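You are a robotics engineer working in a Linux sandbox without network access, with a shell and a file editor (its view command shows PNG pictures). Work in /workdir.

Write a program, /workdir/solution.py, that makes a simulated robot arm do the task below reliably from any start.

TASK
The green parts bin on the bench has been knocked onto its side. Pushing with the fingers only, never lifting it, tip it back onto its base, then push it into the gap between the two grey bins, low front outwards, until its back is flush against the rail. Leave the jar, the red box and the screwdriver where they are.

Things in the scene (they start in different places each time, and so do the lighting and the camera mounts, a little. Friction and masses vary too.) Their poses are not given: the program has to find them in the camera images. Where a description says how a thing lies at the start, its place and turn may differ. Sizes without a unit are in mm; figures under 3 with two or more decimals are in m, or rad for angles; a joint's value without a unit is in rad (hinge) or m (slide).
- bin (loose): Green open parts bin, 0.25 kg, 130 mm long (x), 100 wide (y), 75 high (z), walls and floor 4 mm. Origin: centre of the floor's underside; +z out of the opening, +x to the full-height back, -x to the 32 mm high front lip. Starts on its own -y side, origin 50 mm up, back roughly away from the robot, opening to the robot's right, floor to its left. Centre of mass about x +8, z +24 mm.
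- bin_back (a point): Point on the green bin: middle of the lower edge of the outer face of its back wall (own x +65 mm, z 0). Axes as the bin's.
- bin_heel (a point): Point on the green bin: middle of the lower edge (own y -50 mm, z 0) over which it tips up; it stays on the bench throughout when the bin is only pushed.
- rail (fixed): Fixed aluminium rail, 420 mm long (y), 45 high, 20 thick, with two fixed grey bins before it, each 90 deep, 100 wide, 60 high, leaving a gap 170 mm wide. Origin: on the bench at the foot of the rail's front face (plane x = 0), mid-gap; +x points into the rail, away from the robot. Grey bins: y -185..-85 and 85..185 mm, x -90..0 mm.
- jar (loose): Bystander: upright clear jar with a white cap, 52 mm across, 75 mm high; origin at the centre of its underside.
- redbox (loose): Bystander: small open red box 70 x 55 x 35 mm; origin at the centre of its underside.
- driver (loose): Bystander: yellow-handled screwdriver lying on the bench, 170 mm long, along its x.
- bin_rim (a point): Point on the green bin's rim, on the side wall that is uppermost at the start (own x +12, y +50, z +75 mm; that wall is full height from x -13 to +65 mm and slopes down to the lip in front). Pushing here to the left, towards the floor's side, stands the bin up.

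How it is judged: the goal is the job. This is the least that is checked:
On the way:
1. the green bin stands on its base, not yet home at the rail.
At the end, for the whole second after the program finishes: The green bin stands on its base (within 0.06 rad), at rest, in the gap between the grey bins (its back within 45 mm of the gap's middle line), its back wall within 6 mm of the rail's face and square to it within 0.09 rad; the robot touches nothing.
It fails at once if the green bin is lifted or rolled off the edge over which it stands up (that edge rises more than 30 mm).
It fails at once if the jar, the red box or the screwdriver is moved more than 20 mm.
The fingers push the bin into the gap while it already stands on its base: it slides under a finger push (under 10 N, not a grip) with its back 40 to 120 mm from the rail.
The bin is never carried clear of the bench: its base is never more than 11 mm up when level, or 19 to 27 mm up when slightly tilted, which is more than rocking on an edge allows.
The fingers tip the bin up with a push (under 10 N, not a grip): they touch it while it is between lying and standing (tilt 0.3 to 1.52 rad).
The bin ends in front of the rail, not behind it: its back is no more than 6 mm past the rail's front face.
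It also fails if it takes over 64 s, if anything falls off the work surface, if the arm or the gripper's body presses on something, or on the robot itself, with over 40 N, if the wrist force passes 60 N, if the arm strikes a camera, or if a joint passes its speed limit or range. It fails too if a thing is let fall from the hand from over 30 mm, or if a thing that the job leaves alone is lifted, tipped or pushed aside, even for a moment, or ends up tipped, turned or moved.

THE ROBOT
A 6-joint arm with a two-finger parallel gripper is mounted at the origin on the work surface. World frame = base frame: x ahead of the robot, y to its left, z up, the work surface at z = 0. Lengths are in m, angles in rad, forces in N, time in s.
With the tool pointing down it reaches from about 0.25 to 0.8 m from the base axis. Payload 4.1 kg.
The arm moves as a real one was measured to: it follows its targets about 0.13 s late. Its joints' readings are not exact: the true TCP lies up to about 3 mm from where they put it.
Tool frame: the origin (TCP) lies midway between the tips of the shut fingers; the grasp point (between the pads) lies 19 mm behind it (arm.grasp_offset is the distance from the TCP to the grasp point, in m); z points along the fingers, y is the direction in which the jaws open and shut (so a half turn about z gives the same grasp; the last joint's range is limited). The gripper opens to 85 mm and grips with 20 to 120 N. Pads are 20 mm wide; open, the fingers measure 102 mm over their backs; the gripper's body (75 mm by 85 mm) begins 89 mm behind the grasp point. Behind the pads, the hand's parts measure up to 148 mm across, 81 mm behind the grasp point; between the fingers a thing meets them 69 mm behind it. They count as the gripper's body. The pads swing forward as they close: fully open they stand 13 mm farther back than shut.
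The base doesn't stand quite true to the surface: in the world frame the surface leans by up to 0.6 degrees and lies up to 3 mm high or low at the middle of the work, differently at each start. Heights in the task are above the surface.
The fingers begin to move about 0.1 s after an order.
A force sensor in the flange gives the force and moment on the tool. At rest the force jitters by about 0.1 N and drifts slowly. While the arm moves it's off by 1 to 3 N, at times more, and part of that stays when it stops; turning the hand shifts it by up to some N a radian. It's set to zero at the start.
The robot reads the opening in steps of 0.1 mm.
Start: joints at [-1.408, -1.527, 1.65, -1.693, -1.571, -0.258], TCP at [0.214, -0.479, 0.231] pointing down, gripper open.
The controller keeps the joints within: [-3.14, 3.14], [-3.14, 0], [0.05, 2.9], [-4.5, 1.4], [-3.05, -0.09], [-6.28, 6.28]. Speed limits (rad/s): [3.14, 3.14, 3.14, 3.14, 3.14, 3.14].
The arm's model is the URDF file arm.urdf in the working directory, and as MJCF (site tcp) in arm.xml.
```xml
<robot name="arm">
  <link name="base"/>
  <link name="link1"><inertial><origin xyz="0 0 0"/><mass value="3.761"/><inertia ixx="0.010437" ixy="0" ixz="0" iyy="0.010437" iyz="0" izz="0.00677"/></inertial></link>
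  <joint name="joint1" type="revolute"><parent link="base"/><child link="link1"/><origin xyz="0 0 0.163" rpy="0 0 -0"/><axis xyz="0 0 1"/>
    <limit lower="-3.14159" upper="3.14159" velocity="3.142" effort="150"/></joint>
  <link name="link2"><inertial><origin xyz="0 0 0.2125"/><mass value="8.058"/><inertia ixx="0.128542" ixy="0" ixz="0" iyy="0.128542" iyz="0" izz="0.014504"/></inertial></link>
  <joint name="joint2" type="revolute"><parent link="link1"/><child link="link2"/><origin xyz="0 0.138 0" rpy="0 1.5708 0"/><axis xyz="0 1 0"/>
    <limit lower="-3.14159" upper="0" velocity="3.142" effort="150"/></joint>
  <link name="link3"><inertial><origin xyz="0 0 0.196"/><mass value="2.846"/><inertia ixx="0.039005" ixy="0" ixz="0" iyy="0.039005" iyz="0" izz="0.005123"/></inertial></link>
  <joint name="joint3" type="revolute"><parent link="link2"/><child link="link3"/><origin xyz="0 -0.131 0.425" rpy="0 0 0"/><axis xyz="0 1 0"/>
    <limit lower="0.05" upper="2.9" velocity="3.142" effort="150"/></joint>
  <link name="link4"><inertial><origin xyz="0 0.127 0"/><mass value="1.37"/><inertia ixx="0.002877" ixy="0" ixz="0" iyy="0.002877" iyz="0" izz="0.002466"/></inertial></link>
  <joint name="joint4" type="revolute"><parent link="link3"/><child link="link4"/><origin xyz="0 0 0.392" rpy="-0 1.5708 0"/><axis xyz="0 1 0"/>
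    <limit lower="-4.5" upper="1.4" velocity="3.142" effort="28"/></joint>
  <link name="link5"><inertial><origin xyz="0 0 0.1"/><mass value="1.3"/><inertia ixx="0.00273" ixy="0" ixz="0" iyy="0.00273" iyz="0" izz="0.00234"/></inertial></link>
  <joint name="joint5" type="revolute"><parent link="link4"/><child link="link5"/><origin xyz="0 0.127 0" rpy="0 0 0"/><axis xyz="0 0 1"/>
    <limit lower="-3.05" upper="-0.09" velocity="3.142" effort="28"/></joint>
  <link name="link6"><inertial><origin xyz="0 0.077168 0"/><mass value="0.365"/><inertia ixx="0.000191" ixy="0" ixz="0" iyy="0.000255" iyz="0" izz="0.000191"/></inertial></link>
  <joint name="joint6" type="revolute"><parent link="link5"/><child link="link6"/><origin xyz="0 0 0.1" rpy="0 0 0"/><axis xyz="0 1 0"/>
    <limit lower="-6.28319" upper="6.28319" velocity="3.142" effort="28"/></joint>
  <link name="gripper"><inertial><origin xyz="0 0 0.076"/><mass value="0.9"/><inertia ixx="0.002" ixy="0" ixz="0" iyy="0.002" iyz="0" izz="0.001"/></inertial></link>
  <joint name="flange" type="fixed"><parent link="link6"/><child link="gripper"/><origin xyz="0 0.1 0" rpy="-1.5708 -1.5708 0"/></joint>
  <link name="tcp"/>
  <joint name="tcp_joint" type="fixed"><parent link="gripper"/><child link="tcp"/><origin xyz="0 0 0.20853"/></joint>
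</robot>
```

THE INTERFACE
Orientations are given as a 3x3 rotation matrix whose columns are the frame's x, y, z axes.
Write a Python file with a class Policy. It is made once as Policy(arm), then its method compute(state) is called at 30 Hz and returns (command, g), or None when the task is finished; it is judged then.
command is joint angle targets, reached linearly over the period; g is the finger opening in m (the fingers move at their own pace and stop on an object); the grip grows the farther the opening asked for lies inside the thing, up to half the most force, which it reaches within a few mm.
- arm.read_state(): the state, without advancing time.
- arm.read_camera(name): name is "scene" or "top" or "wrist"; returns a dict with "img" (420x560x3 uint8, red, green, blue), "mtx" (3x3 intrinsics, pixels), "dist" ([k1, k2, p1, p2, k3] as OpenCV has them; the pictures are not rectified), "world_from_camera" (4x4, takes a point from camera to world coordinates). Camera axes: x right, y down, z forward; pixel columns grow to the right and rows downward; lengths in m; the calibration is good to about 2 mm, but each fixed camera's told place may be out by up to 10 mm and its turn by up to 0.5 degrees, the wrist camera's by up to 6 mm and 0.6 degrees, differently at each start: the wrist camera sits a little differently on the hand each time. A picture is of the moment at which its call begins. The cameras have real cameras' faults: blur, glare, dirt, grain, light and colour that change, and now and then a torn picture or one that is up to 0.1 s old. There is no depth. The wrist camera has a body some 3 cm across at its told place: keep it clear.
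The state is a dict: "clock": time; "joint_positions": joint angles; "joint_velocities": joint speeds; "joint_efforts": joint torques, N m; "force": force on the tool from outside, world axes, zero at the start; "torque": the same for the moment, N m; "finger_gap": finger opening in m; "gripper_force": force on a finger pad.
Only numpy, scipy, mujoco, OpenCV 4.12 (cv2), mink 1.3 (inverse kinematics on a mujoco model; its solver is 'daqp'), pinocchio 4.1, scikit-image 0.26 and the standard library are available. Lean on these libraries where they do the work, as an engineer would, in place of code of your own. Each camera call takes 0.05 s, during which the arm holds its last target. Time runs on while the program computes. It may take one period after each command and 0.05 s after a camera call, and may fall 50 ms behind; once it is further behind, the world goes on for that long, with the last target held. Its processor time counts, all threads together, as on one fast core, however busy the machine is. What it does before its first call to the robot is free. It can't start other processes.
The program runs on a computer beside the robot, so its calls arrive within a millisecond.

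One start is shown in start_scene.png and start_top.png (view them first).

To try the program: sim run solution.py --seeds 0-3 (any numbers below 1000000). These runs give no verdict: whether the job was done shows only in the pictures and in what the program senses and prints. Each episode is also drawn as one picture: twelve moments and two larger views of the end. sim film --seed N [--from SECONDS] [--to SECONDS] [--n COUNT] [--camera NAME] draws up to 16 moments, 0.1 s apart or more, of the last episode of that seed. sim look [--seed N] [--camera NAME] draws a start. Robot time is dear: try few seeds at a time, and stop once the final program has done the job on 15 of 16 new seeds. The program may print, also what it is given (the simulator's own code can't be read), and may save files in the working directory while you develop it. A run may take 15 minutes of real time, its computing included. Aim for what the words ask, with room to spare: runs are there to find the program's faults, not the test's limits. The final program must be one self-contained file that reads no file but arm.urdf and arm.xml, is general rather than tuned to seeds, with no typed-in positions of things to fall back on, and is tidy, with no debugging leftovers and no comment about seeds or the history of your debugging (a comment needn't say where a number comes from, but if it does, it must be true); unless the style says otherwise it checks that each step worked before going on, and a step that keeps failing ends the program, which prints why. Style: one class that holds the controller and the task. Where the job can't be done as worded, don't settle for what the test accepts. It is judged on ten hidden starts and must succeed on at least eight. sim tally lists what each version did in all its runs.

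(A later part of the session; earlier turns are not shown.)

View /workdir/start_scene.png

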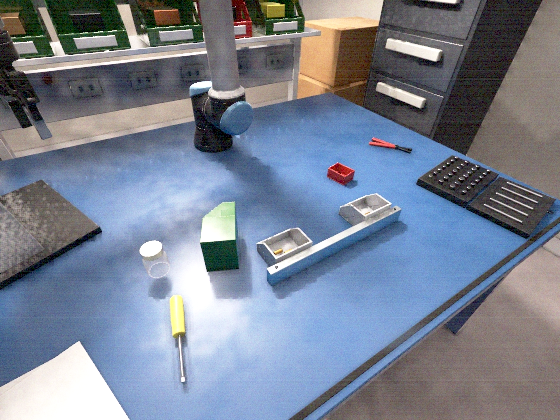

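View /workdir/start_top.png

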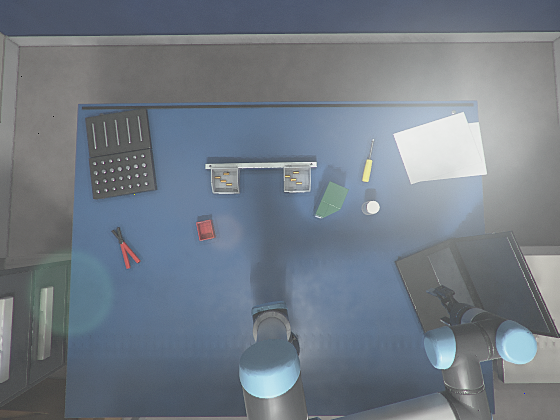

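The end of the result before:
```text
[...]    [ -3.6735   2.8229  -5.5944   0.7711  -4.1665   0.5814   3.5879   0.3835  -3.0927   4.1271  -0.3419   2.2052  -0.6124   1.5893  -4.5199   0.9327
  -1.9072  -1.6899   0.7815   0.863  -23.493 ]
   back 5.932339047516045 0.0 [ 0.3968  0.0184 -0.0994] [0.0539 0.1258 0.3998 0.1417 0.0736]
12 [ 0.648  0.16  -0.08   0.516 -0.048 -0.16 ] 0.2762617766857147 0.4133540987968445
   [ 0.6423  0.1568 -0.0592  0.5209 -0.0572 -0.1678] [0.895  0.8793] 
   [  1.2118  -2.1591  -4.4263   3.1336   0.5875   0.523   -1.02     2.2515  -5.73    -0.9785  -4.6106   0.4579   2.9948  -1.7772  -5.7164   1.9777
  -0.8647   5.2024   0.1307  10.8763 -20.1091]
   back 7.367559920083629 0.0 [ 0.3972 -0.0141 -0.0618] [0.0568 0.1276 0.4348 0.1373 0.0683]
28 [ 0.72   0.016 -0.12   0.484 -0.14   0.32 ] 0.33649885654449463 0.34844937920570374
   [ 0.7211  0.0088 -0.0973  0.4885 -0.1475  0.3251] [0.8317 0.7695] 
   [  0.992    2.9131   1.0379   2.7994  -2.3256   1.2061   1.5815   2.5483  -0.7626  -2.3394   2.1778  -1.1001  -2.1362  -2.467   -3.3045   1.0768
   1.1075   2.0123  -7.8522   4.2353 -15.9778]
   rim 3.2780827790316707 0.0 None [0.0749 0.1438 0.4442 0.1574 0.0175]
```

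View /workdir/m.png

View /workdir/m2.png

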